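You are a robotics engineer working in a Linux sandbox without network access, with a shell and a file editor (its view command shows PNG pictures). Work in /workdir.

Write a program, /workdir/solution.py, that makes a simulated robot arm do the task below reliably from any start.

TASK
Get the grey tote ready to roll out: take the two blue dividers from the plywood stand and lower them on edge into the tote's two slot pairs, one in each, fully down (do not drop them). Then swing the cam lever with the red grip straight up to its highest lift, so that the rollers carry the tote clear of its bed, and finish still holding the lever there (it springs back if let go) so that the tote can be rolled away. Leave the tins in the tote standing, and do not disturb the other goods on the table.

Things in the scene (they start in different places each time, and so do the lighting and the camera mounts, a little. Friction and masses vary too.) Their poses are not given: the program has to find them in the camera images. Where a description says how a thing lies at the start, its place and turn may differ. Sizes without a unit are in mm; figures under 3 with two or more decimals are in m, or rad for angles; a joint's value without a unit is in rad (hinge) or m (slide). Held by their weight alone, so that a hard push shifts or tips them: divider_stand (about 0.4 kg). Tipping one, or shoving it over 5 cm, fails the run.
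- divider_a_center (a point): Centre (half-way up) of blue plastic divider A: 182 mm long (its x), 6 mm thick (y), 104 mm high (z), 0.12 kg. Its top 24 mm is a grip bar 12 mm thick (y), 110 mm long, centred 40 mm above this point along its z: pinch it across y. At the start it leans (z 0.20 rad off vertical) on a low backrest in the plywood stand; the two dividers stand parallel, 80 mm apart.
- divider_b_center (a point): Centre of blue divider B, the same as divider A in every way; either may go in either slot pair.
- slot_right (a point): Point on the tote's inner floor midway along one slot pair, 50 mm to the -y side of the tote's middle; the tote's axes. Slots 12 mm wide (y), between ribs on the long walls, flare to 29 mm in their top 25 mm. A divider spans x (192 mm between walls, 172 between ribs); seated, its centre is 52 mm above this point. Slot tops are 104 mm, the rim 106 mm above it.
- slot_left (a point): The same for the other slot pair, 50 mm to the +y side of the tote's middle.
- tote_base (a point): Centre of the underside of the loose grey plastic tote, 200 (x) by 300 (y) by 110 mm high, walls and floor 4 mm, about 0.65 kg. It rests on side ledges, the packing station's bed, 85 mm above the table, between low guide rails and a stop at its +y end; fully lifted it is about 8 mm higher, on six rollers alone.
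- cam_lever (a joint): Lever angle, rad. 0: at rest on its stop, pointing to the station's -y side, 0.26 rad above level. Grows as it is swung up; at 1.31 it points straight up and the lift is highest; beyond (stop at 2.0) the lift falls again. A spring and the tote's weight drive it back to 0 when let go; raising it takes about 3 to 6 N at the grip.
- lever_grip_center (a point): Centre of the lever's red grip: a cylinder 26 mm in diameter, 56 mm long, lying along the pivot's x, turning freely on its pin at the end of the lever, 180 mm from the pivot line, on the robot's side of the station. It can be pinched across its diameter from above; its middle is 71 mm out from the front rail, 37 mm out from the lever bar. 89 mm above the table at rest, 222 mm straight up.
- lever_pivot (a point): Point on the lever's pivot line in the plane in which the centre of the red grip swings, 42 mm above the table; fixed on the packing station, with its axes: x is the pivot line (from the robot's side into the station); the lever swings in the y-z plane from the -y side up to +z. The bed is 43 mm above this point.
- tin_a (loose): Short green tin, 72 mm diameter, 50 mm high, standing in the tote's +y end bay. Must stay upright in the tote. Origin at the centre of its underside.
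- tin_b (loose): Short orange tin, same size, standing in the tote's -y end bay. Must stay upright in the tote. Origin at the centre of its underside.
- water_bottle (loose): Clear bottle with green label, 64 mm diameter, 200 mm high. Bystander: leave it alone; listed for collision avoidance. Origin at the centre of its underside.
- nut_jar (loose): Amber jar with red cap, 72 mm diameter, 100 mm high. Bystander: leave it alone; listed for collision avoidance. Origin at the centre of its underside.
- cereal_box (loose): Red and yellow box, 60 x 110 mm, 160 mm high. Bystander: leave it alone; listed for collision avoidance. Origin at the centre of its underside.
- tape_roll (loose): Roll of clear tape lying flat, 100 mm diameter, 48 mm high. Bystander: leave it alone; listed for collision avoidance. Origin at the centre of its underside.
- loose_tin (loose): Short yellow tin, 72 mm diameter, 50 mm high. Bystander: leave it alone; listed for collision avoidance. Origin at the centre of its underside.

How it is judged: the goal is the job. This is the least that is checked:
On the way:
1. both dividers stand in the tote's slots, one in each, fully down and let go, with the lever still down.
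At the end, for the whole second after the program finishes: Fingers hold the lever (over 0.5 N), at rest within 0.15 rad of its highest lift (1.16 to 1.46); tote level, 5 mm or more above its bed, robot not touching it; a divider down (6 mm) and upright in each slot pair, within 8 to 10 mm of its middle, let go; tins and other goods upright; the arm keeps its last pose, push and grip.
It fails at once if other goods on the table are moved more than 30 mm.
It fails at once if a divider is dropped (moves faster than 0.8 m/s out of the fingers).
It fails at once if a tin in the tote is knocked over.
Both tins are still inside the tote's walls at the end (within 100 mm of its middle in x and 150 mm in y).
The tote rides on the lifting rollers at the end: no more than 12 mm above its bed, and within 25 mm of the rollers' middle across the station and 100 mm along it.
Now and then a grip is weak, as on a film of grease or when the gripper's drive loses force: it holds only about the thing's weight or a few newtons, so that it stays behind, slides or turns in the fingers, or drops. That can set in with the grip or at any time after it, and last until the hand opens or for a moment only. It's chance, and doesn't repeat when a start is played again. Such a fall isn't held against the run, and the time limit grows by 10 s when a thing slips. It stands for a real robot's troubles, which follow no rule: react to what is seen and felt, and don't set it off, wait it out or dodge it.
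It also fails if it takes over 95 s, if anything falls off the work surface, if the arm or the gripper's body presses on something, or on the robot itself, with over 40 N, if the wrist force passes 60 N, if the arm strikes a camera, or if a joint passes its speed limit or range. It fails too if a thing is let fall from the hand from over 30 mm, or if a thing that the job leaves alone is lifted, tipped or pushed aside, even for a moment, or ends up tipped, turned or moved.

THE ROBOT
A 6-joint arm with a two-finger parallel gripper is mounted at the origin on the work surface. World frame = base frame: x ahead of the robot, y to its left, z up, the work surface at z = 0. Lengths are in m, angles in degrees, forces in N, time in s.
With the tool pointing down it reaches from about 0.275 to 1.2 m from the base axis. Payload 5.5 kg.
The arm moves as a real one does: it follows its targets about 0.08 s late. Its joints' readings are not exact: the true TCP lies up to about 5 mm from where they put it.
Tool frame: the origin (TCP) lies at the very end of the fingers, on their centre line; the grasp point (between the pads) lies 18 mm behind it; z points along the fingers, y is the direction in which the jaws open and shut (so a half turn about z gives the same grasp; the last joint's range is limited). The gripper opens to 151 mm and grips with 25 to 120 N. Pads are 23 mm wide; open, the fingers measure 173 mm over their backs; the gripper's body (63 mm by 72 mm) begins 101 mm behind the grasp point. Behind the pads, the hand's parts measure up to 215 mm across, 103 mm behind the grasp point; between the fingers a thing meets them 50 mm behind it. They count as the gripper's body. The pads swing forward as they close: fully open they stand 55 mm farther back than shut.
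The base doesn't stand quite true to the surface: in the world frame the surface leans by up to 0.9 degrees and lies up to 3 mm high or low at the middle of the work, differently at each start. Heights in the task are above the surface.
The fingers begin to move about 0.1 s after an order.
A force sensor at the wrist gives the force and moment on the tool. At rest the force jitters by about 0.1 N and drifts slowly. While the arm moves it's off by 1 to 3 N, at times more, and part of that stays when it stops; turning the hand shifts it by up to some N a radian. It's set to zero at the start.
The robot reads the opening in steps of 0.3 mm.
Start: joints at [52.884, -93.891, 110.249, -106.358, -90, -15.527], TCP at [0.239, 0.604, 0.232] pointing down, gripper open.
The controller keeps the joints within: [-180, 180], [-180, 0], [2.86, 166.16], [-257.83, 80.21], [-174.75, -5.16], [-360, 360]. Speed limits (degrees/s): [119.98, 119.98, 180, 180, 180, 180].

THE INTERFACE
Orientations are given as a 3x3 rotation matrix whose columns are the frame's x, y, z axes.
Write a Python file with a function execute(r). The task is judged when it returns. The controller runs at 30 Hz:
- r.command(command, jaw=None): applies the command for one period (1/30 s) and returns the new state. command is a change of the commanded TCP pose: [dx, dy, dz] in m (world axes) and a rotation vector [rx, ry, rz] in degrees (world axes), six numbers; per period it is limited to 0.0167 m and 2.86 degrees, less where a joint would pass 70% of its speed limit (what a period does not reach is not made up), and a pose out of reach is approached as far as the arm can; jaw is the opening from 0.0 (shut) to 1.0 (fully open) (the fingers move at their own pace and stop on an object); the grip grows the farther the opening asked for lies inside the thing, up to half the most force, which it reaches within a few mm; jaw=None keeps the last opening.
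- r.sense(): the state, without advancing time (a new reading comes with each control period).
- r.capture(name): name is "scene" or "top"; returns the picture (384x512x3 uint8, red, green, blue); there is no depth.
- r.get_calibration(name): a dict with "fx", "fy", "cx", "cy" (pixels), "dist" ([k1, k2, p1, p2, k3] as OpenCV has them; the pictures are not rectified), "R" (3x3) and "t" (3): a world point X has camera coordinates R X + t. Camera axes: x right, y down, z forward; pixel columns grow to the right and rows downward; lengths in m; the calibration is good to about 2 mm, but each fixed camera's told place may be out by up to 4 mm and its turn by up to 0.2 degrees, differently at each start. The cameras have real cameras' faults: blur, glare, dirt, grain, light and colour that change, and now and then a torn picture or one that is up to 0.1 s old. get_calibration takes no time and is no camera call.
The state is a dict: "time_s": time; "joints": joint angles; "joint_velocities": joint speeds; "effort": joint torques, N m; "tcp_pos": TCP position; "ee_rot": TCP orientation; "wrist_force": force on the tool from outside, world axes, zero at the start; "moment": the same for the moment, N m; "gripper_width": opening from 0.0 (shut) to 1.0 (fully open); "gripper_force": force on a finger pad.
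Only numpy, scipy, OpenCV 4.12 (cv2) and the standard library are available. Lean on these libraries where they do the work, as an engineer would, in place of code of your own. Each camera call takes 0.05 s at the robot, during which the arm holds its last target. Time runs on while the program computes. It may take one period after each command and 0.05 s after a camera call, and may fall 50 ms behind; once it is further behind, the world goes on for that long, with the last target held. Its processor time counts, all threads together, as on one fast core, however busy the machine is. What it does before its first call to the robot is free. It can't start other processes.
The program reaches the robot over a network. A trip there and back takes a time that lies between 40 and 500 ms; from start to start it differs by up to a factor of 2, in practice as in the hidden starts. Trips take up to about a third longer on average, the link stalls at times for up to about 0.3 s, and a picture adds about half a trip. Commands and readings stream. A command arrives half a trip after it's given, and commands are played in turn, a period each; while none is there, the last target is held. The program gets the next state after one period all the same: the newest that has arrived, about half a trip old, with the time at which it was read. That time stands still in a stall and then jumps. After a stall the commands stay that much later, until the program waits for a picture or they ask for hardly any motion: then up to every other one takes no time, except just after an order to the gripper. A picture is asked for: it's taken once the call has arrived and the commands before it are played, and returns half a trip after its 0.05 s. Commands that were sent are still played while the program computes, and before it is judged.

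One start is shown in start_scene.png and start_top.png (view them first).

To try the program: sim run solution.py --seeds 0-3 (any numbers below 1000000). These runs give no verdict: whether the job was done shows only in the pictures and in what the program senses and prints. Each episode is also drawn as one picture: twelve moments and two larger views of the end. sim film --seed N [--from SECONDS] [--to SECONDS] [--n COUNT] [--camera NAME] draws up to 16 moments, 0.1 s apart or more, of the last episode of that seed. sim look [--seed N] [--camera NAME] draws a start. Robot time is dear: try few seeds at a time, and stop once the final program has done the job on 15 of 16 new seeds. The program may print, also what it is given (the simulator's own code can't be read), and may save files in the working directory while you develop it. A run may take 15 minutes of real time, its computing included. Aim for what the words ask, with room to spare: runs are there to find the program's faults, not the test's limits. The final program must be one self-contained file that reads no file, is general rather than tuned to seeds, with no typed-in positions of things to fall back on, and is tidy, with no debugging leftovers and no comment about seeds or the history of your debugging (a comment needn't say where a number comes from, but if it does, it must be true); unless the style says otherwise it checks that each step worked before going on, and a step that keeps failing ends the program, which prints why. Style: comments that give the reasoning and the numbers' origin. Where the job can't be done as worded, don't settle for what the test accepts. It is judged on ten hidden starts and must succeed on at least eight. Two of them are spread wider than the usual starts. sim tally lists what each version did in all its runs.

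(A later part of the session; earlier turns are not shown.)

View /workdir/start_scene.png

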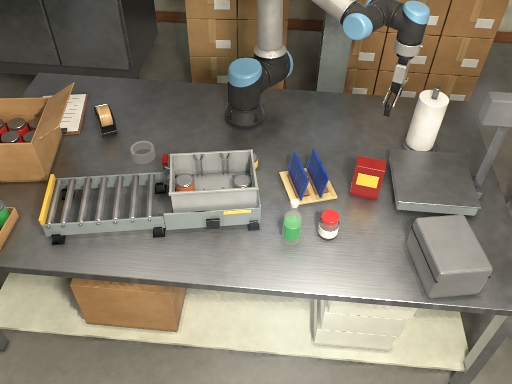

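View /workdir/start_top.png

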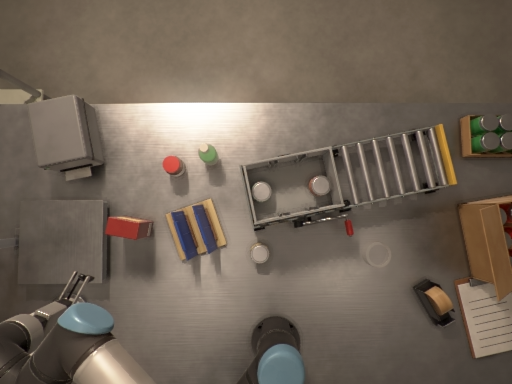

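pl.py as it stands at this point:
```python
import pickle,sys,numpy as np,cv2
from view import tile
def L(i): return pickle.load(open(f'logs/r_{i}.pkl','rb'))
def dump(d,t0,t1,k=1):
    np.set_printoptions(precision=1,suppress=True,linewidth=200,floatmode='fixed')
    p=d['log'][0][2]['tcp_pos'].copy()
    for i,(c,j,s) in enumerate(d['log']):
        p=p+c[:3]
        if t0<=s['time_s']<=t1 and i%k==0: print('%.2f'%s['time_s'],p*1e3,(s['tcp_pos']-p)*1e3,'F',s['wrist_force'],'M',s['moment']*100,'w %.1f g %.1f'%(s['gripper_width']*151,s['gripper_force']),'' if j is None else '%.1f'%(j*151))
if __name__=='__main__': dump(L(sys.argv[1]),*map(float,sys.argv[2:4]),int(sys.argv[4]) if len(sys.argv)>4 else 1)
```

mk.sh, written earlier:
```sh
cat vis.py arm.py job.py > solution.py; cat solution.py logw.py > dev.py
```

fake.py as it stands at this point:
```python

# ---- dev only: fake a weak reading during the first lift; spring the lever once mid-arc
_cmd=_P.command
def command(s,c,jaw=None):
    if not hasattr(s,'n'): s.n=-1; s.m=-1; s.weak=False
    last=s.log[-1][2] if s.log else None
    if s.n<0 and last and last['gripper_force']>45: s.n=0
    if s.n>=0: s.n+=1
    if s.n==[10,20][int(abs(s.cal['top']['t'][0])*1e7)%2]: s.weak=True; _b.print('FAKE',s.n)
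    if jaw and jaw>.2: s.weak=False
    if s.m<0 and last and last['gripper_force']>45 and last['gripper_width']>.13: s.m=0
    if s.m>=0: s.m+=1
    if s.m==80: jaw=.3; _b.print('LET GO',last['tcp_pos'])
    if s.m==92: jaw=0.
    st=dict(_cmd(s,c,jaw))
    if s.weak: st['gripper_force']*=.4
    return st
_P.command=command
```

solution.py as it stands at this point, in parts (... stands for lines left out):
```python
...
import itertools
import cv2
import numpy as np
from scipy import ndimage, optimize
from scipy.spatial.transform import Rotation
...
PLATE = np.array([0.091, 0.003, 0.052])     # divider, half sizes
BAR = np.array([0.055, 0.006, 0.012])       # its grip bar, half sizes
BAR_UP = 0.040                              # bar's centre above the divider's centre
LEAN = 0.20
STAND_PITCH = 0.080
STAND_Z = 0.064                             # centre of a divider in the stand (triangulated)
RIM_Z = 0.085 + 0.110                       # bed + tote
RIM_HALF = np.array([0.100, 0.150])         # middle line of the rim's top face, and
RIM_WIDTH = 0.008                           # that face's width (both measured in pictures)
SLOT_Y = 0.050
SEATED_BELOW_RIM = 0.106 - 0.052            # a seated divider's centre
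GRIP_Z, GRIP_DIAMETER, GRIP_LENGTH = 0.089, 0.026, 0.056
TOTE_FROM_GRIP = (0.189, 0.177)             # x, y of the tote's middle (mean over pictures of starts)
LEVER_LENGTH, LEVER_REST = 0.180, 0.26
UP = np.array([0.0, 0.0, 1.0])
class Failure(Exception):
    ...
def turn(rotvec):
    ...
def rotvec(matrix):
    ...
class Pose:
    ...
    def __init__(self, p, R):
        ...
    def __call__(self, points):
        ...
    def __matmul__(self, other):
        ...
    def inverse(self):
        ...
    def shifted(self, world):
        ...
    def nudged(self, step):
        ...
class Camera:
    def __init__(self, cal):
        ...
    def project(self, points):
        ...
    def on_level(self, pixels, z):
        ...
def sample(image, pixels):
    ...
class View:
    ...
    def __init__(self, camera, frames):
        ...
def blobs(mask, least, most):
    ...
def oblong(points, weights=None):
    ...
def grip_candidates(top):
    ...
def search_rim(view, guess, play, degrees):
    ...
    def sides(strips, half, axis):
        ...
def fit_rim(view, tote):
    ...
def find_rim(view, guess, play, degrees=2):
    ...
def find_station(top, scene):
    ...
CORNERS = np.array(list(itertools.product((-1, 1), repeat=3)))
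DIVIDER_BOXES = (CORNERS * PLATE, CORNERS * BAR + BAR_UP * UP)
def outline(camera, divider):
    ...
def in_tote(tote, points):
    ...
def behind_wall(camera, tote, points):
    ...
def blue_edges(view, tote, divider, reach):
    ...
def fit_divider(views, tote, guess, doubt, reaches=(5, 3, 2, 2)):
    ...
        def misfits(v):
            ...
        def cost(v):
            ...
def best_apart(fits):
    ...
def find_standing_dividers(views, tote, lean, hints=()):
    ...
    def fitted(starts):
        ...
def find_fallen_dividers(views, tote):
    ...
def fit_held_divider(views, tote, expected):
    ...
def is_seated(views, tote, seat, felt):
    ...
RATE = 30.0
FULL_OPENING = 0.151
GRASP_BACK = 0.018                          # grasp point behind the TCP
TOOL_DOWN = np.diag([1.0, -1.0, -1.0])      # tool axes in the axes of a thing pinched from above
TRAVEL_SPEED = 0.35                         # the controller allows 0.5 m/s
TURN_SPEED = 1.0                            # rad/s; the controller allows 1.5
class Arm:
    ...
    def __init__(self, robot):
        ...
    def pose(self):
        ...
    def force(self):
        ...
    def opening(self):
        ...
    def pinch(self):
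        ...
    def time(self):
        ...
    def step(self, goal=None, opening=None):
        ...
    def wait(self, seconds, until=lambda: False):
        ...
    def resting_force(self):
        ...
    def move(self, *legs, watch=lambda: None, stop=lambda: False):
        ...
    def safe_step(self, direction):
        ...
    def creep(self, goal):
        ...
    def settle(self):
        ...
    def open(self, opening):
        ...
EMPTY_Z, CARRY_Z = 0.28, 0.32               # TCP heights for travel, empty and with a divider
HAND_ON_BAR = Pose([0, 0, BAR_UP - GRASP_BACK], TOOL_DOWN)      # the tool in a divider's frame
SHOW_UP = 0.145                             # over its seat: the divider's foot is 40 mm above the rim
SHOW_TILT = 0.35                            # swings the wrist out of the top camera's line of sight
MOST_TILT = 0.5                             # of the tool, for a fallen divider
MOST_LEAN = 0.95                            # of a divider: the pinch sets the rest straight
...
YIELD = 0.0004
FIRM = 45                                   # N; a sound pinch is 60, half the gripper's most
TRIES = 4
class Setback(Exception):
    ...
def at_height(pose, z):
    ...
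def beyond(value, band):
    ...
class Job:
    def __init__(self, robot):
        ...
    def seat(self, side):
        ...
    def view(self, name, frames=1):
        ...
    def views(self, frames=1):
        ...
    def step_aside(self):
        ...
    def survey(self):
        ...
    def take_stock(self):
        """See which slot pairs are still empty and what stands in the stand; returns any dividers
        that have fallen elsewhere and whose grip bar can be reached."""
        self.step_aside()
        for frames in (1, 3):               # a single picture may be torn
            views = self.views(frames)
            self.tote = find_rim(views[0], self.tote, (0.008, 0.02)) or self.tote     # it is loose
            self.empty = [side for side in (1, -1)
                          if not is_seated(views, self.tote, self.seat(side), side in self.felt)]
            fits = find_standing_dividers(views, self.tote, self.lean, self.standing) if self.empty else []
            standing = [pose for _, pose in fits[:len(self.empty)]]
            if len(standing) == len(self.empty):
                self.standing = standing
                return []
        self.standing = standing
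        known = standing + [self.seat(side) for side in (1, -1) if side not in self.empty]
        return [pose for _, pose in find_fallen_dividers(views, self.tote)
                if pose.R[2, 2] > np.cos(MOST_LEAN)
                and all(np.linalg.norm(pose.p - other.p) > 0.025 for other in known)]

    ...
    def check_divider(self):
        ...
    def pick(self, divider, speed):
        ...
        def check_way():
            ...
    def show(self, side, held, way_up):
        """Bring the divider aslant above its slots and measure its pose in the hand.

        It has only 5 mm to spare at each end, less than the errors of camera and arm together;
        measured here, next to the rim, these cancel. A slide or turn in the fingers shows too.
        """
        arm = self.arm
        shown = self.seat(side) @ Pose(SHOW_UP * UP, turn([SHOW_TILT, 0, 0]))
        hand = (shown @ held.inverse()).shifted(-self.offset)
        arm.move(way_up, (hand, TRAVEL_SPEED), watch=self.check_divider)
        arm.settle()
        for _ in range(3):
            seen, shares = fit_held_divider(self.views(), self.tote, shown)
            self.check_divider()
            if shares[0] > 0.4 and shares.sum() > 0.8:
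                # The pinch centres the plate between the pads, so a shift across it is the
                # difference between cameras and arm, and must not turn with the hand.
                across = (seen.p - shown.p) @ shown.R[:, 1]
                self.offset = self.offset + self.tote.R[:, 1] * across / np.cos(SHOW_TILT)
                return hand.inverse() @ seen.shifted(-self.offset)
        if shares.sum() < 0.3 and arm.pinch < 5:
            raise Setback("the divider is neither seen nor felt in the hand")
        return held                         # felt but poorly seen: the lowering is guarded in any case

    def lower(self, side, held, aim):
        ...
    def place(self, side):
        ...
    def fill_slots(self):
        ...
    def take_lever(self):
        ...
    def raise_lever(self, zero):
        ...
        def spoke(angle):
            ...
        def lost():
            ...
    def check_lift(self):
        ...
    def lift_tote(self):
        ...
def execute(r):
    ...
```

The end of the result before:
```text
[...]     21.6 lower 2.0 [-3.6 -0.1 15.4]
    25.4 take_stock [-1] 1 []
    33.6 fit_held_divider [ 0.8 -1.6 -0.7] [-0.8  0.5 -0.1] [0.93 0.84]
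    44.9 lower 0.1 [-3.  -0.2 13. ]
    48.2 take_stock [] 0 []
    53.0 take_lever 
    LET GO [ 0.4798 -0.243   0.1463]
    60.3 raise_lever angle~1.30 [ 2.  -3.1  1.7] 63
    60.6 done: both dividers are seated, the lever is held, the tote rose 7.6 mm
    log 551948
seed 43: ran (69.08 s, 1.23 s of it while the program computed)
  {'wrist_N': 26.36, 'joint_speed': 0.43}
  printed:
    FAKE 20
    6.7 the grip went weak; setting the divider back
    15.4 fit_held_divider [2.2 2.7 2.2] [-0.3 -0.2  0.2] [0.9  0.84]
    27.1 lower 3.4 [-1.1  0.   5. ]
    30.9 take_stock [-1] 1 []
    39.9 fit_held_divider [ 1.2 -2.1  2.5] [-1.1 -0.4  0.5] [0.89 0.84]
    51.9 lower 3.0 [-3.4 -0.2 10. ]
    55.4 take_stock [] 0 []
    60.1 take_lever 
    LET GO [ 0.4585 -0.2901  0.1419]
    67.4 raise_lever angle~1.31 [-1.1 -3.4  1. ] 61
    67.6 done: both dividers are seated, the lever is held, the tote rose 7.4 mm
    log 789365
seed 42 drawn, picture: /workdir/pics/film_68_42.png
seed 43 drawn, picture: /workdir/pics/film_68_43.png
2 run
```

```bash
cd /workdir; python3 pl.py 551948 55.4 56.8 3 | cut -c1-130; (cat dev.py; sed 's/\[10,20\]\[.*\]: s.weak/-5: s.weak/; s/s.m==80: jaw=.3/s.m==100: jaw=.5/; s/s.m==92: jaw=0./s.m==140: jaw=0./' fake.py; echo "Job.fill_slots=Job.step_aside") > devd.py;  sim run devd.py --seeds 44 --film| sed 's/peaks.*: {/{/' | cut -c1-150
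```

```text
55.42 [ 479.1 -237.5  151.3] [ 0.8 -6.4 -6.1] F [ 2.0 -5.4 -1.3] M [-197.2  -85.3   -2.3] w 22.3 g 61.1 
55.52 [ 478.8 -234.3  154.5] [ 0.9 -6.6 -5.9] F [ 2.6 -5.0 -1.4] M [-196.6  -86.4   -1.9] w 22.3 g 61.1 
55.62 [ 478.5 -231.1  157.6] [ 0.9 -6.8 -5.8] F [ 2.4 -5.3 -0.9] M [-197.4  -90.6   -0.5] w 22.3 g 61.1 
55.69 [ 478.2 -227.8  160.6] [ 1.0 -7.7 -6.4] F [ 3.8 -2.2 -3.7] M [ -59.1 -123.0   -0.5] w 24.1 g 35.6 
55.81 [ 477.9 -224.4  163.5] [ 0.8 -7.3 -5.8] F [ 1.3 -2.6  0.0] M [-131.7  -40.1    0.7] w 42.0 g 2.2 
55.92 [ 477.5 -220.9  166.4] [ 1.0 -9.2 -6.8] F [ 1.8 -7.7  0.1] M [-288.7  -48.9   -0.5] w 45.4 g 3.6 
56.01 [ 477.2 -217.4  169.2] [  1.2 -10.1  -7.1] F [ 1.3 -7.1  0.4] M [-275.1  -29.7   -1.2] w 45.4 g 3.5 
56.10 [ 476.8 -213.9  171.9] [  1.2 -10.5  -7.2] F [ 1.0 -7.1  0.8] M [-258.4  -32.0   -0.9] w 45.4 g 3.3 
56.22 [ 476.5 -210.4  174.4] [  1.2 -10.0  -6.4] F [ 0.6 -8.4  0.8] M [-270.5  -26.7   -3.0] w 35.0 g 3.2 
56.31 [ 476.1 -206.7  176.9] [  1.3 -10.7  -6.2] F [ -2.0 -11.8   5.8] M [-409.3   69.7   -2.1] w 22.3 g 63.1 
56.42 [ 476.0 -205.3  178.0] [ 1.1 -8.3 -4.4] F [-0.2 -8.6  4.0] M [-310.0   20.0   -2.2] w 22.3 g 62.9 
56.52 [ 475.8 -203.2  179.4] [ 1.0 -6.8 -3.3] F [ 0.3 -8.3  3.7] M [-301.1   11.1   -2.1] w 22.3 g 62.9 
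56.62 [ 475.5 -200.5  181.2] [ 1.0 -6.9 -3.2] F [ 0.4 -7.5  3.3] M [-269.1   -4.5   -3.3] w 22.3 g 62.9 
56.72 [ 475.2 -197.2  183.2] [ 1.1 -8.2 -3.9] F [ 1.0 -7.4  2.8] M [-260.3  -28.0   -1.9] w 22.3 g 62.8 
seed 44: ran (29.67 s, 0.99 s of it while the program computed)
  {'wrist_N': 11.05, 'joint_speed': 0.51}
  printed:
    10.6 take_lever 
    LET GO [ 0.4148 -0.2927  0.1625]
    14.8 the lever's grip slipped out of the fingers
    20.9 take_lever 
    28.0 raise_lever angle~1.32 [-1.7 -3.  -1.2] 61
    28.2 done: both dividers are seated, the lever is held, the tote rose 7.5 mm
    log 1035309
seed 44 drawn, picture: /workdir/pics/film_69_44.png
1 run
```

```bash
cd /workdir; python3 - <<'E'
s=open('job.py').read()
def rp(a,b,n=1):
    global s
    assert s.count(a)>=1,a
    s=s.replace(a,b)
rp('''            self.tote = find_rim(views[0], self.tote, (0.008, 0.02)) or self.tote     # it is loose
''','''            tote = find_rim(views[0], self.tote, (0.008, 0.02))       # it is loose and may have moved
            if tote and np.linalg.norm(tote.p - self.tote.p) > 0.001:
                if frames == 1:
                    continue
                self.tote = tote
''')
rp('''        shown = self.seat(side) @ Pose(SHOW_UP * UP, turn([SHOW_TILT, 0, 0]))
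''','''        seat = self.seat(side)
        _, aside, up = seat.inverse()(self.cameras["top"].centre)
        tilt = SHOW_TILT + max(0.0, 0.05 - aside / up)       # more if the camera is nearly overhead
        shown = seat @ Pose(SHOW_UP * UP, turn([tilt, 0, 0]))
''')
rp("np.cos(SHOW_TILT)","np.cos(tilt)")
open('job.py','w').write(s)
E
sh mk.sh; cat solution.py; awk 'length>110' solution.py
```

```text
"""Stand two dividers in a tote's slots, then raise the cam lever and hold it.

1. Find the tote's rim, the lever's grip and the dividers by fitting their known shapes to the
   pictures of both cameras.
2. For each divider: pinch its grip bar, show it to the cameras just above its slots, lower it by
   feel to the floor, let go, and look whether it is there. After a slip, find it and try again.
3. Pinch the lever's grip and carry it along its arc, yielding to any force across the arc.

A divider that falls flat or upside down cannot be pinched by its bar from above; the program then
says so and stops.
"""
import itertools

import cv2
import numpy as np
from scipy import ndimage, optimize
from scipy.spatial.transform import Rotation

# ---------------------------------------------------------------- geometry
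# Metres and radians, from the task's description unless a comment says otherwise.
PLATE = np.array([0.091, 0.003, 0.052])     # divider, half sizes
BAR = np.array([0.055, 0.006, 0.012])       # its grip bar, half sizes
BAR_UP = 0.040                              # bar's centre above the divider's centre
LEAN = 0.20
STAND_PITCH = 0.080
STAND_Z = 0.064                             # centre of a divider in the stand (triangulated)
RIM_Z = 0.085 + 0.110                       # bed + tote
RIM_HALF = np.array([0.100, 0.150])         # middle line of the rim's top face, and
RIM_WIDTH = 0.008                           # that face's width (both measured in pictures)
SLOT_Y = 0.050
SEATED_BELOW_RIM = 0.106 - 0.052            # a seated divider's centre
GRIP_Z, GRIP_DIAMETER, GRIP_LENGTH = 0.089, 0.026, 0.056
TOTE_FROM_GRIP = (0.189, 0.177)             # x, y of the tote's middle (mean over pictures of starts)
LEVER_LENGTH, LEVER_REST = 0.180, 0.26
UP = np.array([0.0, 0.0, 1.0])


class Failure(Exception):
    """A step that could not be done; the text says why."""


def turn(rotvec):
    return Rotation.from_rotvec(rotvec).as_matrix()


def rotvec(matrix):
    return Rotation.from_matrix(matrix).as_rotvec()


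class Pose:
    """A place p and axes R (columns)."""

    def __init__(self, p, R):
        self.p, self.R = np.array(p, float), np.array(R, float)

    def __call__(self, points):
        return np.asarray(points) @ self.R.T + self.p

    def __matmul__(self, other):
        return Pose(self(other.p), self.R @ other.R)

    def inverse(self):
        return Pose(-self.R.T @ self.p, self.R.T)

    def shifted(self, world):
        return Pose(self.p + world, self.R)

    def nudged(self, step):
        """Moved by step[:3] and turned by step[3:], in its own axes."""
        return self @ Pose(step[:3], turn(step[3:]))


# ------------------------------------------------------------------ vision
class Camera:
    def __init__(self, cal):
        self.R, self.t, self.dist = (np.array(cal[k], float) for k in ("R", "t", "dist"))
        self.K = np.array([[cal["fx"], 0, cal["cx"]], [0, cal["fy"], cal["cy"]], [0, 0, 1.0]])
        self.centre = -self.R.T @ self.t

    def project(self, points):
        """cv2.projectPoints without its Jacobians, which would cost most of the time."""
        q = np.asarray(points) @ self.R.T + self.t
        x, y = q[..., 0] / q[..., 2], q[..., 1] / q[..., 2]
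        k1, k2, p1, p2, k3 = self.dist
        r2 = x * x + y * y
        radial = 1 + r2 * (k1 + r2 * (k2 + r2 * k3))
        u = x * radial + 2 * p1 * x * y + p2 * (r2 + 2 * x * x)
        v = y * radial + 2 * p2 * x * y + p1 * (r2 + 2 * y * y)
        return np.stack([u, v], -1) * np.diag(self.K)[:2] + self.K[:2, 2]

    def on_level(self, pixels, z):
        """Where the pixels' rays meet the level plane at height z."""
        flat = cv2.undistortPoints(np.asarray(pixels, float).reshape(-1, 1, 2), self.K, self.dist)[:, 0]
        rays = np.c_[flat, np.ones(len(flat))] @ self.R
        return self.centre + rays * ((z - self.centre[2]) / rays[:, 2])[:, None]


def sample(image, pixels):
    uv = pixels.astype(np.float32)
    return cv2.remap(image, uv[..., 0], uv[..., 1], cv2.INTER_CUBIC, borderMode=cv2.BORDER_REPLICATE)


class View:
    """One camera's picture, as brightness and as how blue and how red each pixel is."""

    def __init__(self, camera, frames):
        self.camera = camera
        # The median of three drops a torn frame and lessens the grain.
        rgb = np.median(np.array(frames, np.float32), axis=0)
        # Most of the picture is grey, so its usual tint is the light's. Clipped pixels say nothing.
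        some = rgb[96:288:3, 96:416:3].reshape(-1, 3)
        some = some[(some.max(1) < 250) & (some.min(1) > 10)]
        white = np.median(some / some.mean(1, keepdims=True), axis=0)
        unclipped = np.clip((255 - rgb.max(2, keepdims=True)) / 20, 0, 1)
        red, green, blue = np.moveaxis(rgb / (1 + (white - 1) * unclipped), 2, 0).astype(np.float32)
        self.grey = rgb @ np.float32([0.299, 0.587, 0.114])
        self.blue = blue - np.maximum(red, green)
        self.red = red - np.maximum(green, blue)
        # Grain of the colour, as the typical difference between pixels that share no colour sample.
        self.grain = 1.05 * np.median(np.abs(self.blue[96:288:2, 96:416:2] - self.blue[100:292:2, 96:416:2]))
        self.blue_share = cv2.GaussianBlur(self.blue / (blue + 20), (0, 0), 0.8)
        self.red_share = cv2.GaussianBlur(self.red / (red + 20), (0, 0), 0.8)


def blobs(mask, least, most):
    """Pixel lists (column, row) of the mask's patches with an area in the given range."""
    count, labels, stats, _ = cv2.connectedComponentsWithStats(mask.astype(np.uint8))
    return [np.argwhere(labels == i)[:, ::-1] for i in range(1, count)
            if least <= stats[i, cv2.CC_STAT_AREA] <= most]


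def oblong(points, weights=None):
    """Centre, width, length and heading (within a quarter turn of +x) of a level patch."""
    spread, axes = np.linalg.eigh(np.cov(points[:, :2].T, aweights=weights))
    width, length = np.sqrt(12 * np.abs(spread))        # an even strip's variance is size^2 / 12
    heading = (np.arctan2(axes[1, 1], axes[0, 1]) + np.pi / 2) % np.pi - np.pi / 2
    return np.average(points, axis=0, weights=weights), width, length, heading


def grip_candidates(top):
    """(centre, heading) of the red patches that have about the lever grip's size."""
    found = []
    for level in (0.04, 0.10, 0.20):            # glare pales the red; a warm light adds to it
        for pixels in blobs(top.red_share > level, 40, 400):
            redness = top.red[pixels[:, 1], pixels[:, 0]]
            full = max(np.percentile(redness, 80), 1)
            weights = np.clip(2 * redness / full - 0.5, 1e-6, 1)  # puts the outline at half the redness
            centre, width, length, heading = oblong(top.camera.on_level(pixels, GRIP_Z), weights)
            known = any(np.linalg.norm(centre - other) < 0.005 for other, _ in found)
            if 0.55 < width / GRIP_DIAMETER < 1.4 and 0.75 < length / GRIP_LENGTH < 1.3 and not known:
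                found.append((centre, heading))
    return found


def search_rim(view, guess, play, degrees):
    """Best match (score, pose) for the tote's rim within `play` (x, y) and `degrees` of a guess."""
    cell = 0.002
    nx, ny = np.round(RIM_HALF / cell).astype(int)
    reach = np.round(np.array(play) / cell).astype(int) + [nx + 4, ny + 14]
    gx, gy = np.meshgrid(*(np.arange(-n, n + 1) * cell for n in reach), indexing="ij")
    grid = np.stack([gx, gy, np.zeros_like(gx)], -1)
    far = 0.15 * ((gx / play[0]) ** 2 + (gy / play[1]) ** 2)      # a perfect match scores 1
    light = np.log(view.grey + 10)

    def sides(strips, half, axis):
        # The rim is brighter than the inside of the tote; what lies outside may be brighter or darker.
        # Steps are capped softly, so that one glaring line cannot outvote the other sides.
        total = 0
        for out in (-1, 1):
            rim, inside, outside = (np.roll(strips, -out * k, axis) for k in (half, half - 3, half + 3))
            total = total + np.tanh((rim - inside) / 0.2) + 0.5 * np.tanh(np.abs(rim - outside) / 0.2)
        return total

    best = (-np.inf, None)
    for yaw in np.radians(np.arange(-degrees, degrees + 0.1)):
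        frame = Pose(guess.p, turn(yaw * UP) @ guess.R)
        plan = sample(light, view.camera.project(frame(grid)))
        score = sides(cv2.blur(plan, (2 * ny - 9, 1)), nx, 0) + sides(cv2.blur(plan, (1, 2 * nx - 9)), ny, 1)
        # The long sides must stop at the corners, or the station's end stop passes for an end wall.
        bits = sides(cv2.blur(plan, (9, 1)), nx, 0)
        corners = sum(np.roll(bits, out * (ny - 7), 1) - np.roll(bits, out * (ny + 8), 1) for out in (-1, 1))
        score = ((score + 0.5 * corners) / 9 - far)[nx + 4:-nx - 4, ny + 14:-ny - 14]
        i, j = np.unravel_index(score.argmax(), score.shape)
        if score[i, j] > best[0]:
            best = (score[i, j], Pose(frame(grid[i + nx + 4, j + ny + 14]), frame.R))
    return best


def fit_rim(view, tote):
    """Refine the rim's pose in its own plane; also the share of its pieces that agree.

    Across each 45 mm piece the picture is modelled as a blurred band between two levels. Fitting
    all three levels keeps a dark inside and a bright outside from pulling the band aside.
    """
    pieces = [(axis, side, along) for axis, count in ((0, 6), (1, 4)) for side in (-1, 1)
              for along in (np.arange(count) - (count - 1) / 2) * 0.045]
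    across = np.arange(-0.009, 0.0091, 0.001)
    reach = 0.004
    shifts = np.arange(-reach, reach + 1e-6, 0.00025)
    blur = 0.0013                                         # of the logistic edge: about half a pixel
    inside, outside = (1 / (1 + np.exp((s * across + RIM_WIDTH / 2) / blur)) for s in (1, -1))
    model = np.stack([inside, 1 - inside - outside, outside], 1)
    for _ in range(2):
        normals, places, found = [], [], []
        for axis, side, along in pieces:
            normal, tangent = side * np.eye(3)[axis], np.eye(3)[1 - axis]
            place = normal * RIM_HALF[axis] + tangent * along
            fine = np.arange(-reach - 0.009, reach + 0.0091, 0.00025)
            patch = place + fine[:, None, None] * normal + np.linspace(-0.022, 0.022, 15)[:, None] * tangent
            profile = sample(view.grey, view.camera.project(tote(patch))).mean(1)
            windows = np.interp(shifts[:, None] + across, fine, profile).T
            levels = np.linalg.lstsq(model, windows, rcond=None)[0]
            unexplained = np.var(windows - model @ levels, axis=0) / (np.var(windows, axis=0) + 1)
            contrast = levels[1] - levels[0]
            k = np.argmin(unexplained + (contrast < 3))
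            if contrast[k] > 3 and 0 < k < len(shifts) - 1:
                normals.append(normal), places.append(place), found.append(shifts[k])
        if len(found) < 8:
            return tote, 0.0
        normals, places = np.array(normals), np.array(places)
        # Unknowns: x, y, yaw and a growth all round, which takes up an error of height or band width.
        design = np.c_[normals[:, :2], np.cross(places, normals)[:, 2], np.ones(len(found))]
        fit = optimize.least_squares(lambda v: np.r_[design @ v - found, v[3]] / 0.0007, np.zeros(4),
                                     loss="cauchy", x_scale=1e-3)
        tote = tote.nudged(np.array([fit.x[0], fit.x[1], 0, 0, 0, fit.x[2]]))
    return tote, np.sum(np.abs(fit.fun[:-1]) < 2) / len(pieces)


def find_rim(view, guess, play, degrees=2):
    """The tote (the centre of its rim) near a guess, or None."""
    score, tote = search_rim(view, guess, play, degrees)
    tote, agreeing = fit_rim(view, tote)
    return tote if score > 0.2 and agreeing >= 0.4 else None


def find_station(top, scene):
    """The tote and the centre of the lever's grip as the top camera has them, or None.

    Also shifts the scene camera so that both have the rim in the same place. The cameras' errors,
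    10 mm and more between them, then drop out of whatever is measured relative to the tote.
    """
    beside = Pose([*TOTE_FROM_GRIP, RIM_Z - GRIP_Z], np.eye(3))
    matches = [(*search_rim(top, Pose(grip, turn(heading * UP)) @ beside, (0.04, 0.06), 7), grip)
               for grip, heading in grip_candidates(top)]
    if not matches:
        return None
    _, rough, grip = max(matches, key=lambda match: match[0])     # the grip has a rim beside it
    # Look again, with the rim's better heading. The front rail, 20 mm off, can pass for the rim,
    # but the guide rails keep the tote's x within a few mm of its usual distance from the grip.
    tote = find_rim(top, Pose(grip, rough.R) @ beside, (0.012, 0.05))
    aslant = tote and find_rim(scene, tote, (0.03, 0.018))
    if aslant:
        scene.camera.t += scene.camera.R @ (aslant.p - tote.p)
    return tote and (tote, grip)


CORNERS = np.array(list(itertools.product((-1, 1), repeat=3)))
DIVIDER_BOXES = (CORNERS * PLATE, CORNERS * BAR + BAR_UP * UP)


def outline(camera, divider):
    """Points on a divider's silhouette, in its own frame, and their outward normals in the picture."""
    hulls = []
    for box in DIVIDER_BOXES:
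        pixels = camera.project(divider(box)).astype(np.float32)
        order = cv2.convexHull(pixels, returnPoints=False)[:, 0]
        hulls.append((box[order], pixels[order]))
    points, normals = [], []
    for (corners, pixels), (_, other) in zip(hulls, hulls[::-1]):
        for i in range(len(corners)):
            edge = pixels[i] - pixels[i - 1]
            length = np.linalg.norm(edge)
            count = int(length / 1.5 + 0.5)
            for s in (np.arange(count) + 0.5) / max(count, 1):
                if cv2.pointPolygonTest(other, tuple(map(float, pixels[i - 1] + s * edge)), False) < 0:
                    points.append(corners[i - 1] + s * (corners[i] - corners[i - 1]))
                    normals.append(np.array([edge[1], -edge[0]]) / length)
    return np.array(points), np.array(normals)


def in_tote(tote, points):
    return np.all(np.abs(tote.inverse()(points)[..., :2]) < RIM_HALF, axis=-1)


def behind_wall(camera, tote, points):
    """Which points lie in the tote where the camera cannot see them over the rim."""
    rays = camera.centre - points
    at_rim = points + rays * ((tote.p[2] - points[:, 2]) / rays[:, 2])[:, None]
    in_opening = np.all(np.abs(tote.inverse()(at_rim)[:, :2]) < RIM_HALF - RIM_WIDTH, axis=1)
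    return in_tote(tote, points) & (points[:, 2] < tote.p[2]) & ~in_opening


def blue_edges(view, tote, divider, reach):
    """Along the normal of each outline point in sight, look `reach` pixels either way for a step
    from blue to not blue. Returns the points that have one, normals, steps, and the number tried."""
    points, normals = outline(view.camera, divider)
    in_sight = ~behind_wall(view.camera, tote, divider(points))
    points, normals = points[in_sight], normals[in_sight]
    if len(points) == 0:
        return points, normals, normals, 1
    steps = np.arange(-reach - 1.5, reach + 1.51, 0.25)
< truncated lines 302-581 >
... the arm hides neither the tote nor the stand."""
        arm = self.arm
        lookout = at_height(Pose(self.grip, self.tote.R @ TOOL_DOWN), EMPTY_Z)
        arm.move((at_height(arm.target, max(arm.target.p[2], EMPTY_Z)), 0.25), (lookout, TRAVEL_SPEED))
        arm.settle()

    def survey(self):
        """Find the tote, the lever's grip and the two dividers."""
        for _ in range(TRIES):
            views = self.views(3)
            station = find_station(*views)
            if station:
                self.tote, self.grip = station
                break
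        else:
            raise Failure("cannot find the tote and the lever's grip")
        for _ in range(TRIES):
            # From above, a glossy divider can pass for one that leans the other way. Their
            # usual lean is to +y, so the other side has to win clearly (a perfect pair scores 4).
            found = {lean: find_standing_dividers(views, self.tote, lean)[:2] for lean in (-LEAN, LEAN)}
            support = {lean: sum(score for score, _ in fits) for lean, fits in found.items()}
            self.lean = LEAN if support[LEAN] > max(1.3 * support[-LEAN], 2.4) else -LEAN
            self.standing = [pose for _, pose in found[self.lean]]
            if len(self.standing) == 2:
                return
            self.step_aside()
            views = self.views(3)
        raise Failure("cannot find both dividers")

    def take_stock(self):
        """See which slot pairs are still empty and what stands in the stand; returns any dividers
        that have fallen elsewhere and whose grip bar can be reached."""
        self.step_aside()
        for frames in (1, 3):               # a single picture may be torn
            views = self.views(frames)
            tote = find_rim(views[0], self.tote, (0.008, 0.02))       # it is loose and may have moved
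            if tote and np.linalg.norm(tote.p - self.tote.p) > 0.001:
                if frames == 1:
                    continue
                self.tote = tote
            self.empty = [side for side in (1, -1)
                          if not is_seated(views, self.tote, self.seat(side), side in self.felt)]
            fits = find_standing_dividers(views, self.tote, self.lean, self.standing) if self.empty else []
            standing = [pose for _, pose in fits[:len(self.empty)]]
            if len(standing) == len(self.empty):
                self.standing = standing
                return []
        self.standing = standing
        known = standing + [self.seat(side) for side in (1, -1) if side not in self.empty]
        return [pose for _, pose in find_fallen_dividers(views, self.tote)
                if pose.R[2, 2] > np.cos(MOST_LEAN)
                and all(np.linalg.norm(pose.p - other.p) > 0.025 for other in known)]

    # ---- dividers
    def check_divider(self):
        if self.arm.opening < PLATE[1]:
            raise Setback("the divider slipped out of the fingers")

    def pick(self, divider, speed):
        """Pinch a divider's grip bar, coming in at `speed`, and draw the divider out of its place."""
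        arm = self.arm
        # The tool lies in the divider's plane, unless that would lay the hand among the goods.
        lean = np.arctan2(divider.R[2, 1], divider.R[2, 2])
        bar = divider @ Pose(BAR_UP * UP, turn([-beyond(lean, MOST_TILT), 0, 0]))
        grasp = (bar @ Pose(-GRASP_BACK * UP, TOOL_DOWN)).shifted(-self.offset)
        above = grasp.shifted(0.06 * bar.R[:, 2])
        zero = arm.force

        def check_way():
            if np.linalg.norm(arm.force - zero) > 10:       # moving and turning alone make a few N
                raise Setback("the hand met something on its way to the divider")

        # 50 mm leaves 19 mm each side of the bar, and keeps the fingers' backs off the neighbour.
        arm.step(opening=0.050)
        arm.move((at_height(arm.target, EMPTY_Z), TRAVEL_SPEED), (at_height(above, EMPTY_Z), TRAVEL_SPEED),
                 (above, 0.25), (grasp, speed), watch=check_way)
        arm.settle()
        for _ in range(3):
            for opening in np.linspace(0.035, 0, 12):       # gently: the first finger to arrive moves it
                arm.step(opening=opening)
            firm = arm.wait(1.2, lambda: arm.pinch > FIRM)
            arm.wait(0.15)                                  # the pads take that long to settle
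            # The pads give by 3 mm, so the 12 mm bar reads 9 (more if askew) and the plate reads 3.
            if firm and 0.002 < arm.opening <= 0.006:
                arm.open(0.040)
                raise Failure("the divider has no grip bar on top: it has fallen upside down")
            if firm and 0.006 < arm.opening < 0.020:
                if arm.move((above, 0.12), stop=lambda: arm.pinch < FIRM):
                    return
                print("the grip went weak; setting the divider back")
                self.check_divider()
                arm.creep(grasp)
            arm.open(0.040)
            arm.move((grasp, 0.03), watch=check_way)
        raise Setback("no firm hold on the divider's grip bar")

    def show(self, side, held, way_up):
        """Bring the divider aslant above its slots and measure its pose in the hand.

        It has only 5 mm to spare at each end, less than the errors of camera and arm together;
        measured here, next to the rim, these cancel. A slide or turn in the fingers shows too.
        """
        arm = self.arm
        seat = self.seat(side)
        _, aside, up = seat.inverse()(self.cameras["top"].centre)
        tilt = SHOW_TILT + max(0.0, 0.05 - aside / up)       # more if the camera is nearly overhead
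        shown = seat @ Pose(SHOW_UP * UP, turn([tilt, 0, 0]))
        hand = (shown @ held.inverse()).shifted(-self.offset)
        arm.move(way_up, (hand, TRAVEL_SPEED), watch=self.check_divider)
        arm.settle()
        for _ in range(3):
            seen, shares = fit_held_divider(self.views(), self.tote, shown)
            self.check_divider()
            if shares[0] > 0.4 and shares.sum() > 0.8:
                # The pinch centres the plate between the pads, so a shift across it is the
                # difference between cameras and arm, and must not turn with the hand.
                across = (seen.p - shown.p) @ shown.R[:, 1]
                self.offset = self.offset + self.tote.R[:, 1] * across / np.cos(tilt)
                return hand.inverse() @ seen.shifted(-self.offset)
        if shares.sum() < 0.3 and arm.pinch < 5:
            raise Setback("the divider is neither seen nor felt in the hand")
        return held                         # felt but poorly seen: the lowering is guarded in any case

    def lower(self, side, held, aim):
        """Lower the divider, `aim` along the tote's x off the middle, until something stops it.
        Returns its height above its seat."""
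        arm = self.arm
        seated = (self.seat(side) @ held.inverse()).shifted(aim * self.tote.R[:, 0] - self.offset)
        arm.move((seated.shifted(0.128 * UP), 0.1), watch=self.check_divider)      # foot 22 mm over the rim
        arm.settle()
        zero = arm.resting_force()
        deadline = arm.time + 22            # it takes about 9 s
        while arm.time < deadline:
            self.check_divider()
            push = (arm.force - zero) @ self.tote.R
            height = arm.target.p[2] - seated.p[2]
            # Rubbing down a flare pushes about as much up as sideways, and is not a stop.
            if push[2] > 4 + min(abs(push[1]), 6) or height < -0.015:
                break
            down = arm.safe_step(-UP)
            if np.linalg.norm(push[:2]) > 4:
                down *= 0.2                 # time for the hand to give way
            aside = self.tote.R[:, :2] @ beyond(push[:2], 1.5) * YIELD / RATE
            arm.step(arm.target.shifted(aside - down * UP))
        arm.step(at_height(arm.target, arm.pose.p[2]))        # takes the pressure off
        return arm.target.p[2] - seated.p[2]

    def place(self, side):
        """Set the held divider down in a slot pair; the fingers are still shut afterwards."""
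        arm = self.arm
        held = HAND_ON_BAR.inverse()
        way_up = (at_height(arm.target, CARRY_Z), 0.3)
        for aim in (0, 0.003, -0.003):      # all within the 5 mm to spare, should the measure be biased
            held = self.show(side, held, way_up)
            height = self.lower(side, held, aim)
            if height < 0.015:              # deep in the slots: safe to let go and look
                arm.wait(0.2)
                if -0.012 < height < 0.008:     # the floor, within what the height is known to
                    self.felt.add(side)
                return
            print(f"the divider stopped {height * 1000:.0f} mm above its seat; measuring again")
            way_up = (arm.target.shifted((SHOW_UP - height) * UP), 0.1)
        raise Failure("the divider does not go down into its slots")

    def fill_slots(self):
        arm, fallen = self.arm, []
        for _ in range(2 + TRIES):
            # One that fell into the tote is in the way and goes first; one that fell by the stand
            # may lean on its neighbour and goes last. The way in to a fallen one is unknown: slowly.
            choices = ([(pose, 0.018) for pose in fallen if in_tote(self.tote, pose.p)]
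                       + [(pose, 0.12) for pose in sorted(self.standing, key=lambda d: d.p[1])]
                       + [(pose, 0.018) for pose in fallen])
            if not choices:
                raise Failure("a divider lies where its grip bar cannot be reached")
            try:
                self.pick(*choices[0])
                self.place(self.empty[0])   # +y first: then no seated divider lies behind a shown one
            except Setback as setback:
                print(setback)
            arm.open(0.040)
            arm.move((arm.target.shifted(-0.03 * arm.target.R[:, 2]), 0.15))
            fallen = self.take_stock()
            if not self.empty:
                return
        raise Failure("the dividers are still not in their slots")

    # ---- lever
    def take_lever(self):
        """Pinch the grip from above; it cannot give way sideways, so the hand must.
        Returns the wrist's zero."""
        arm = self.arm
        hand = Pose(self.grip - self.offset - GRASP_BACK * UP, self.tote.R @ TOOL_DOWN)
        opening = 2 * GRIP_DIAMETER         # 13 mm each side, more than camera and arm can be out
        arm.step(opening=opening)
        arm.move((at_height(hand, arm.target.p[2]), 0.2), (hand.shifted(0.05 * UP), 0.3), (hand, 0.1))
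        arm.settle()
        zero, across = arm.resting_force(), self.tote.R[:, 1]
        deadline = arm.time + 8
        while opening > GRIP_DIAMETER - 0.010:
            if arm.time > deadline:
                raise Setback("the hand does not centre on the lever's grip")
            push = (arm.force - zero) @ across
            if abs(push) < 4:               # closing pauses while one finger presses alone
                opening -= (0.030 if opening > 0.040 else 0.014) / RATE
            arm.step(arm.target.shifted(across * beyond(push, 1.0) * YIELD / RATE), opening)
        arm.step(opening=0.0)
        if not arm.wait(1.0, lambda: arm.pinch > FIRM) or arm.opening < 0.6 * GRIP_DIAMETER:
            raise Setback("no firm hold on the lever's grip")
        return zero

    def raise_lever(self, zero):
        """Carry the grip along its arc. It turns on its pin, so the hand keeps pointing down.

        The pivot is reckoned from where the grip was pinched. What error remains (the table's
        lean, the tote's skew on the station) shows as force across the arc, to which the hand yields.
        """
        arm = self.arm
        along, across = self.tote.R[:, 0], self.tote.R[:, 1]
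        last_felt = arm.time

        def spoke(angle):
            return -np.cos(angle) * across + np.sin(angle) * UP

        def lost():
            # Fingers whose drive has failed do not shut on the empty place; they just feel nothing.
            nonlocal last_felt
            if arm.pinch > 1:
                last_felt = arm.time
            return arm.opening < 0.6 * GRIP_DIAMETER or arm.time > last_felt + 0.5

        angle, speed = LEVER_REST, 0.0
        deadline = arm.time + 20            # it takes about 6 s
        while angle < np.pi / 2 and not lost():
            if arm.time > deadline:
                raise Setback("the lever does not come up")
            if arm.pinch < FIRM and angle < LEVER_REST + 0.1:     # still low enough to let go softly
                raise Setback("the grip on the lever went weak")
            force = arm.force - zero
            strain = np.array([force @ along, force @ spoke(angle)])
            # 0.25 rad/s (45 mm/s) below 5 N of strain, falling to a halt at 15 N, or at 25 N in all.
            allowed = np.clip(min(1.5 - np.linalg.norm(strain) / 10, 2.5 - np.linalg.norm(force) / 10), 0, 1)
            speed = min(0.25 * allowed, speed + 0.4 / RATE, 0.03 + 1.5 * (np.pi / 2 - angle))     # soft ends
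            ahead = angle + speed / RATE
            give = beyond(strain, 1.0) * YIELD / 2 / RATE     # at the top the spoke is the stiff way
            arm.step(arm.target.shifted(LEVER_LENGTH * (spoke(ahead) - spoke(angle))
                                        + give[0] * along + give[1] * spoke(angle)))
            angle = ahead
        if arm.wait(0.8, lost):             # lets the arm catch up and come to rest
            raise Setback("the lever's grip slipped out of the fingers")

    def check_lift(self):
        """Measure the tote's rise in the scene camera, to which it looks like a shift away."""
        for frames in (1, 3):
            scene = self.view("scene", frames)
            rim = find_rim(scene, self.tote.shifted(0.004 * UP), (0.02, 0.02))
            if rim:
                # Follow the rim's ray to where it passes over the place that the tote had.
                ray = rim.p - scene.camera.centre
                rise = rim.p[2] - self.tote.p[2] + (self.tote.p - rim.p)[0] * ray[2] / ray[0]
                if rise > 0.004:
                    return rise
        raise Failure("the lever is held up, but the tote is not seen to have risen")

    def lift_tote(self):
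        for _ in range(TRIES):
            try:
                self.raise_lever(self.take_lever())
                return self.check_lift()
            except Setback as setback:
                print(setback)
                self.arm.open(2 * GRIP_DIAMETER)
                self.arm.move((self.arm.target.shifted(0.05 * UP), 0.15))
        raise Failure("the lever could not be raised")


def execute(r):
    job = Job(r)
    try:
        job.survey()
        job.fill_slots()
        rise = job.lift_tote()
        print(f"done: both dividers are seated, the lever is held, the tote rose {rise * 1000:.1f} mm")
    except Failure as failure:
        print("stopped:", failure)
```

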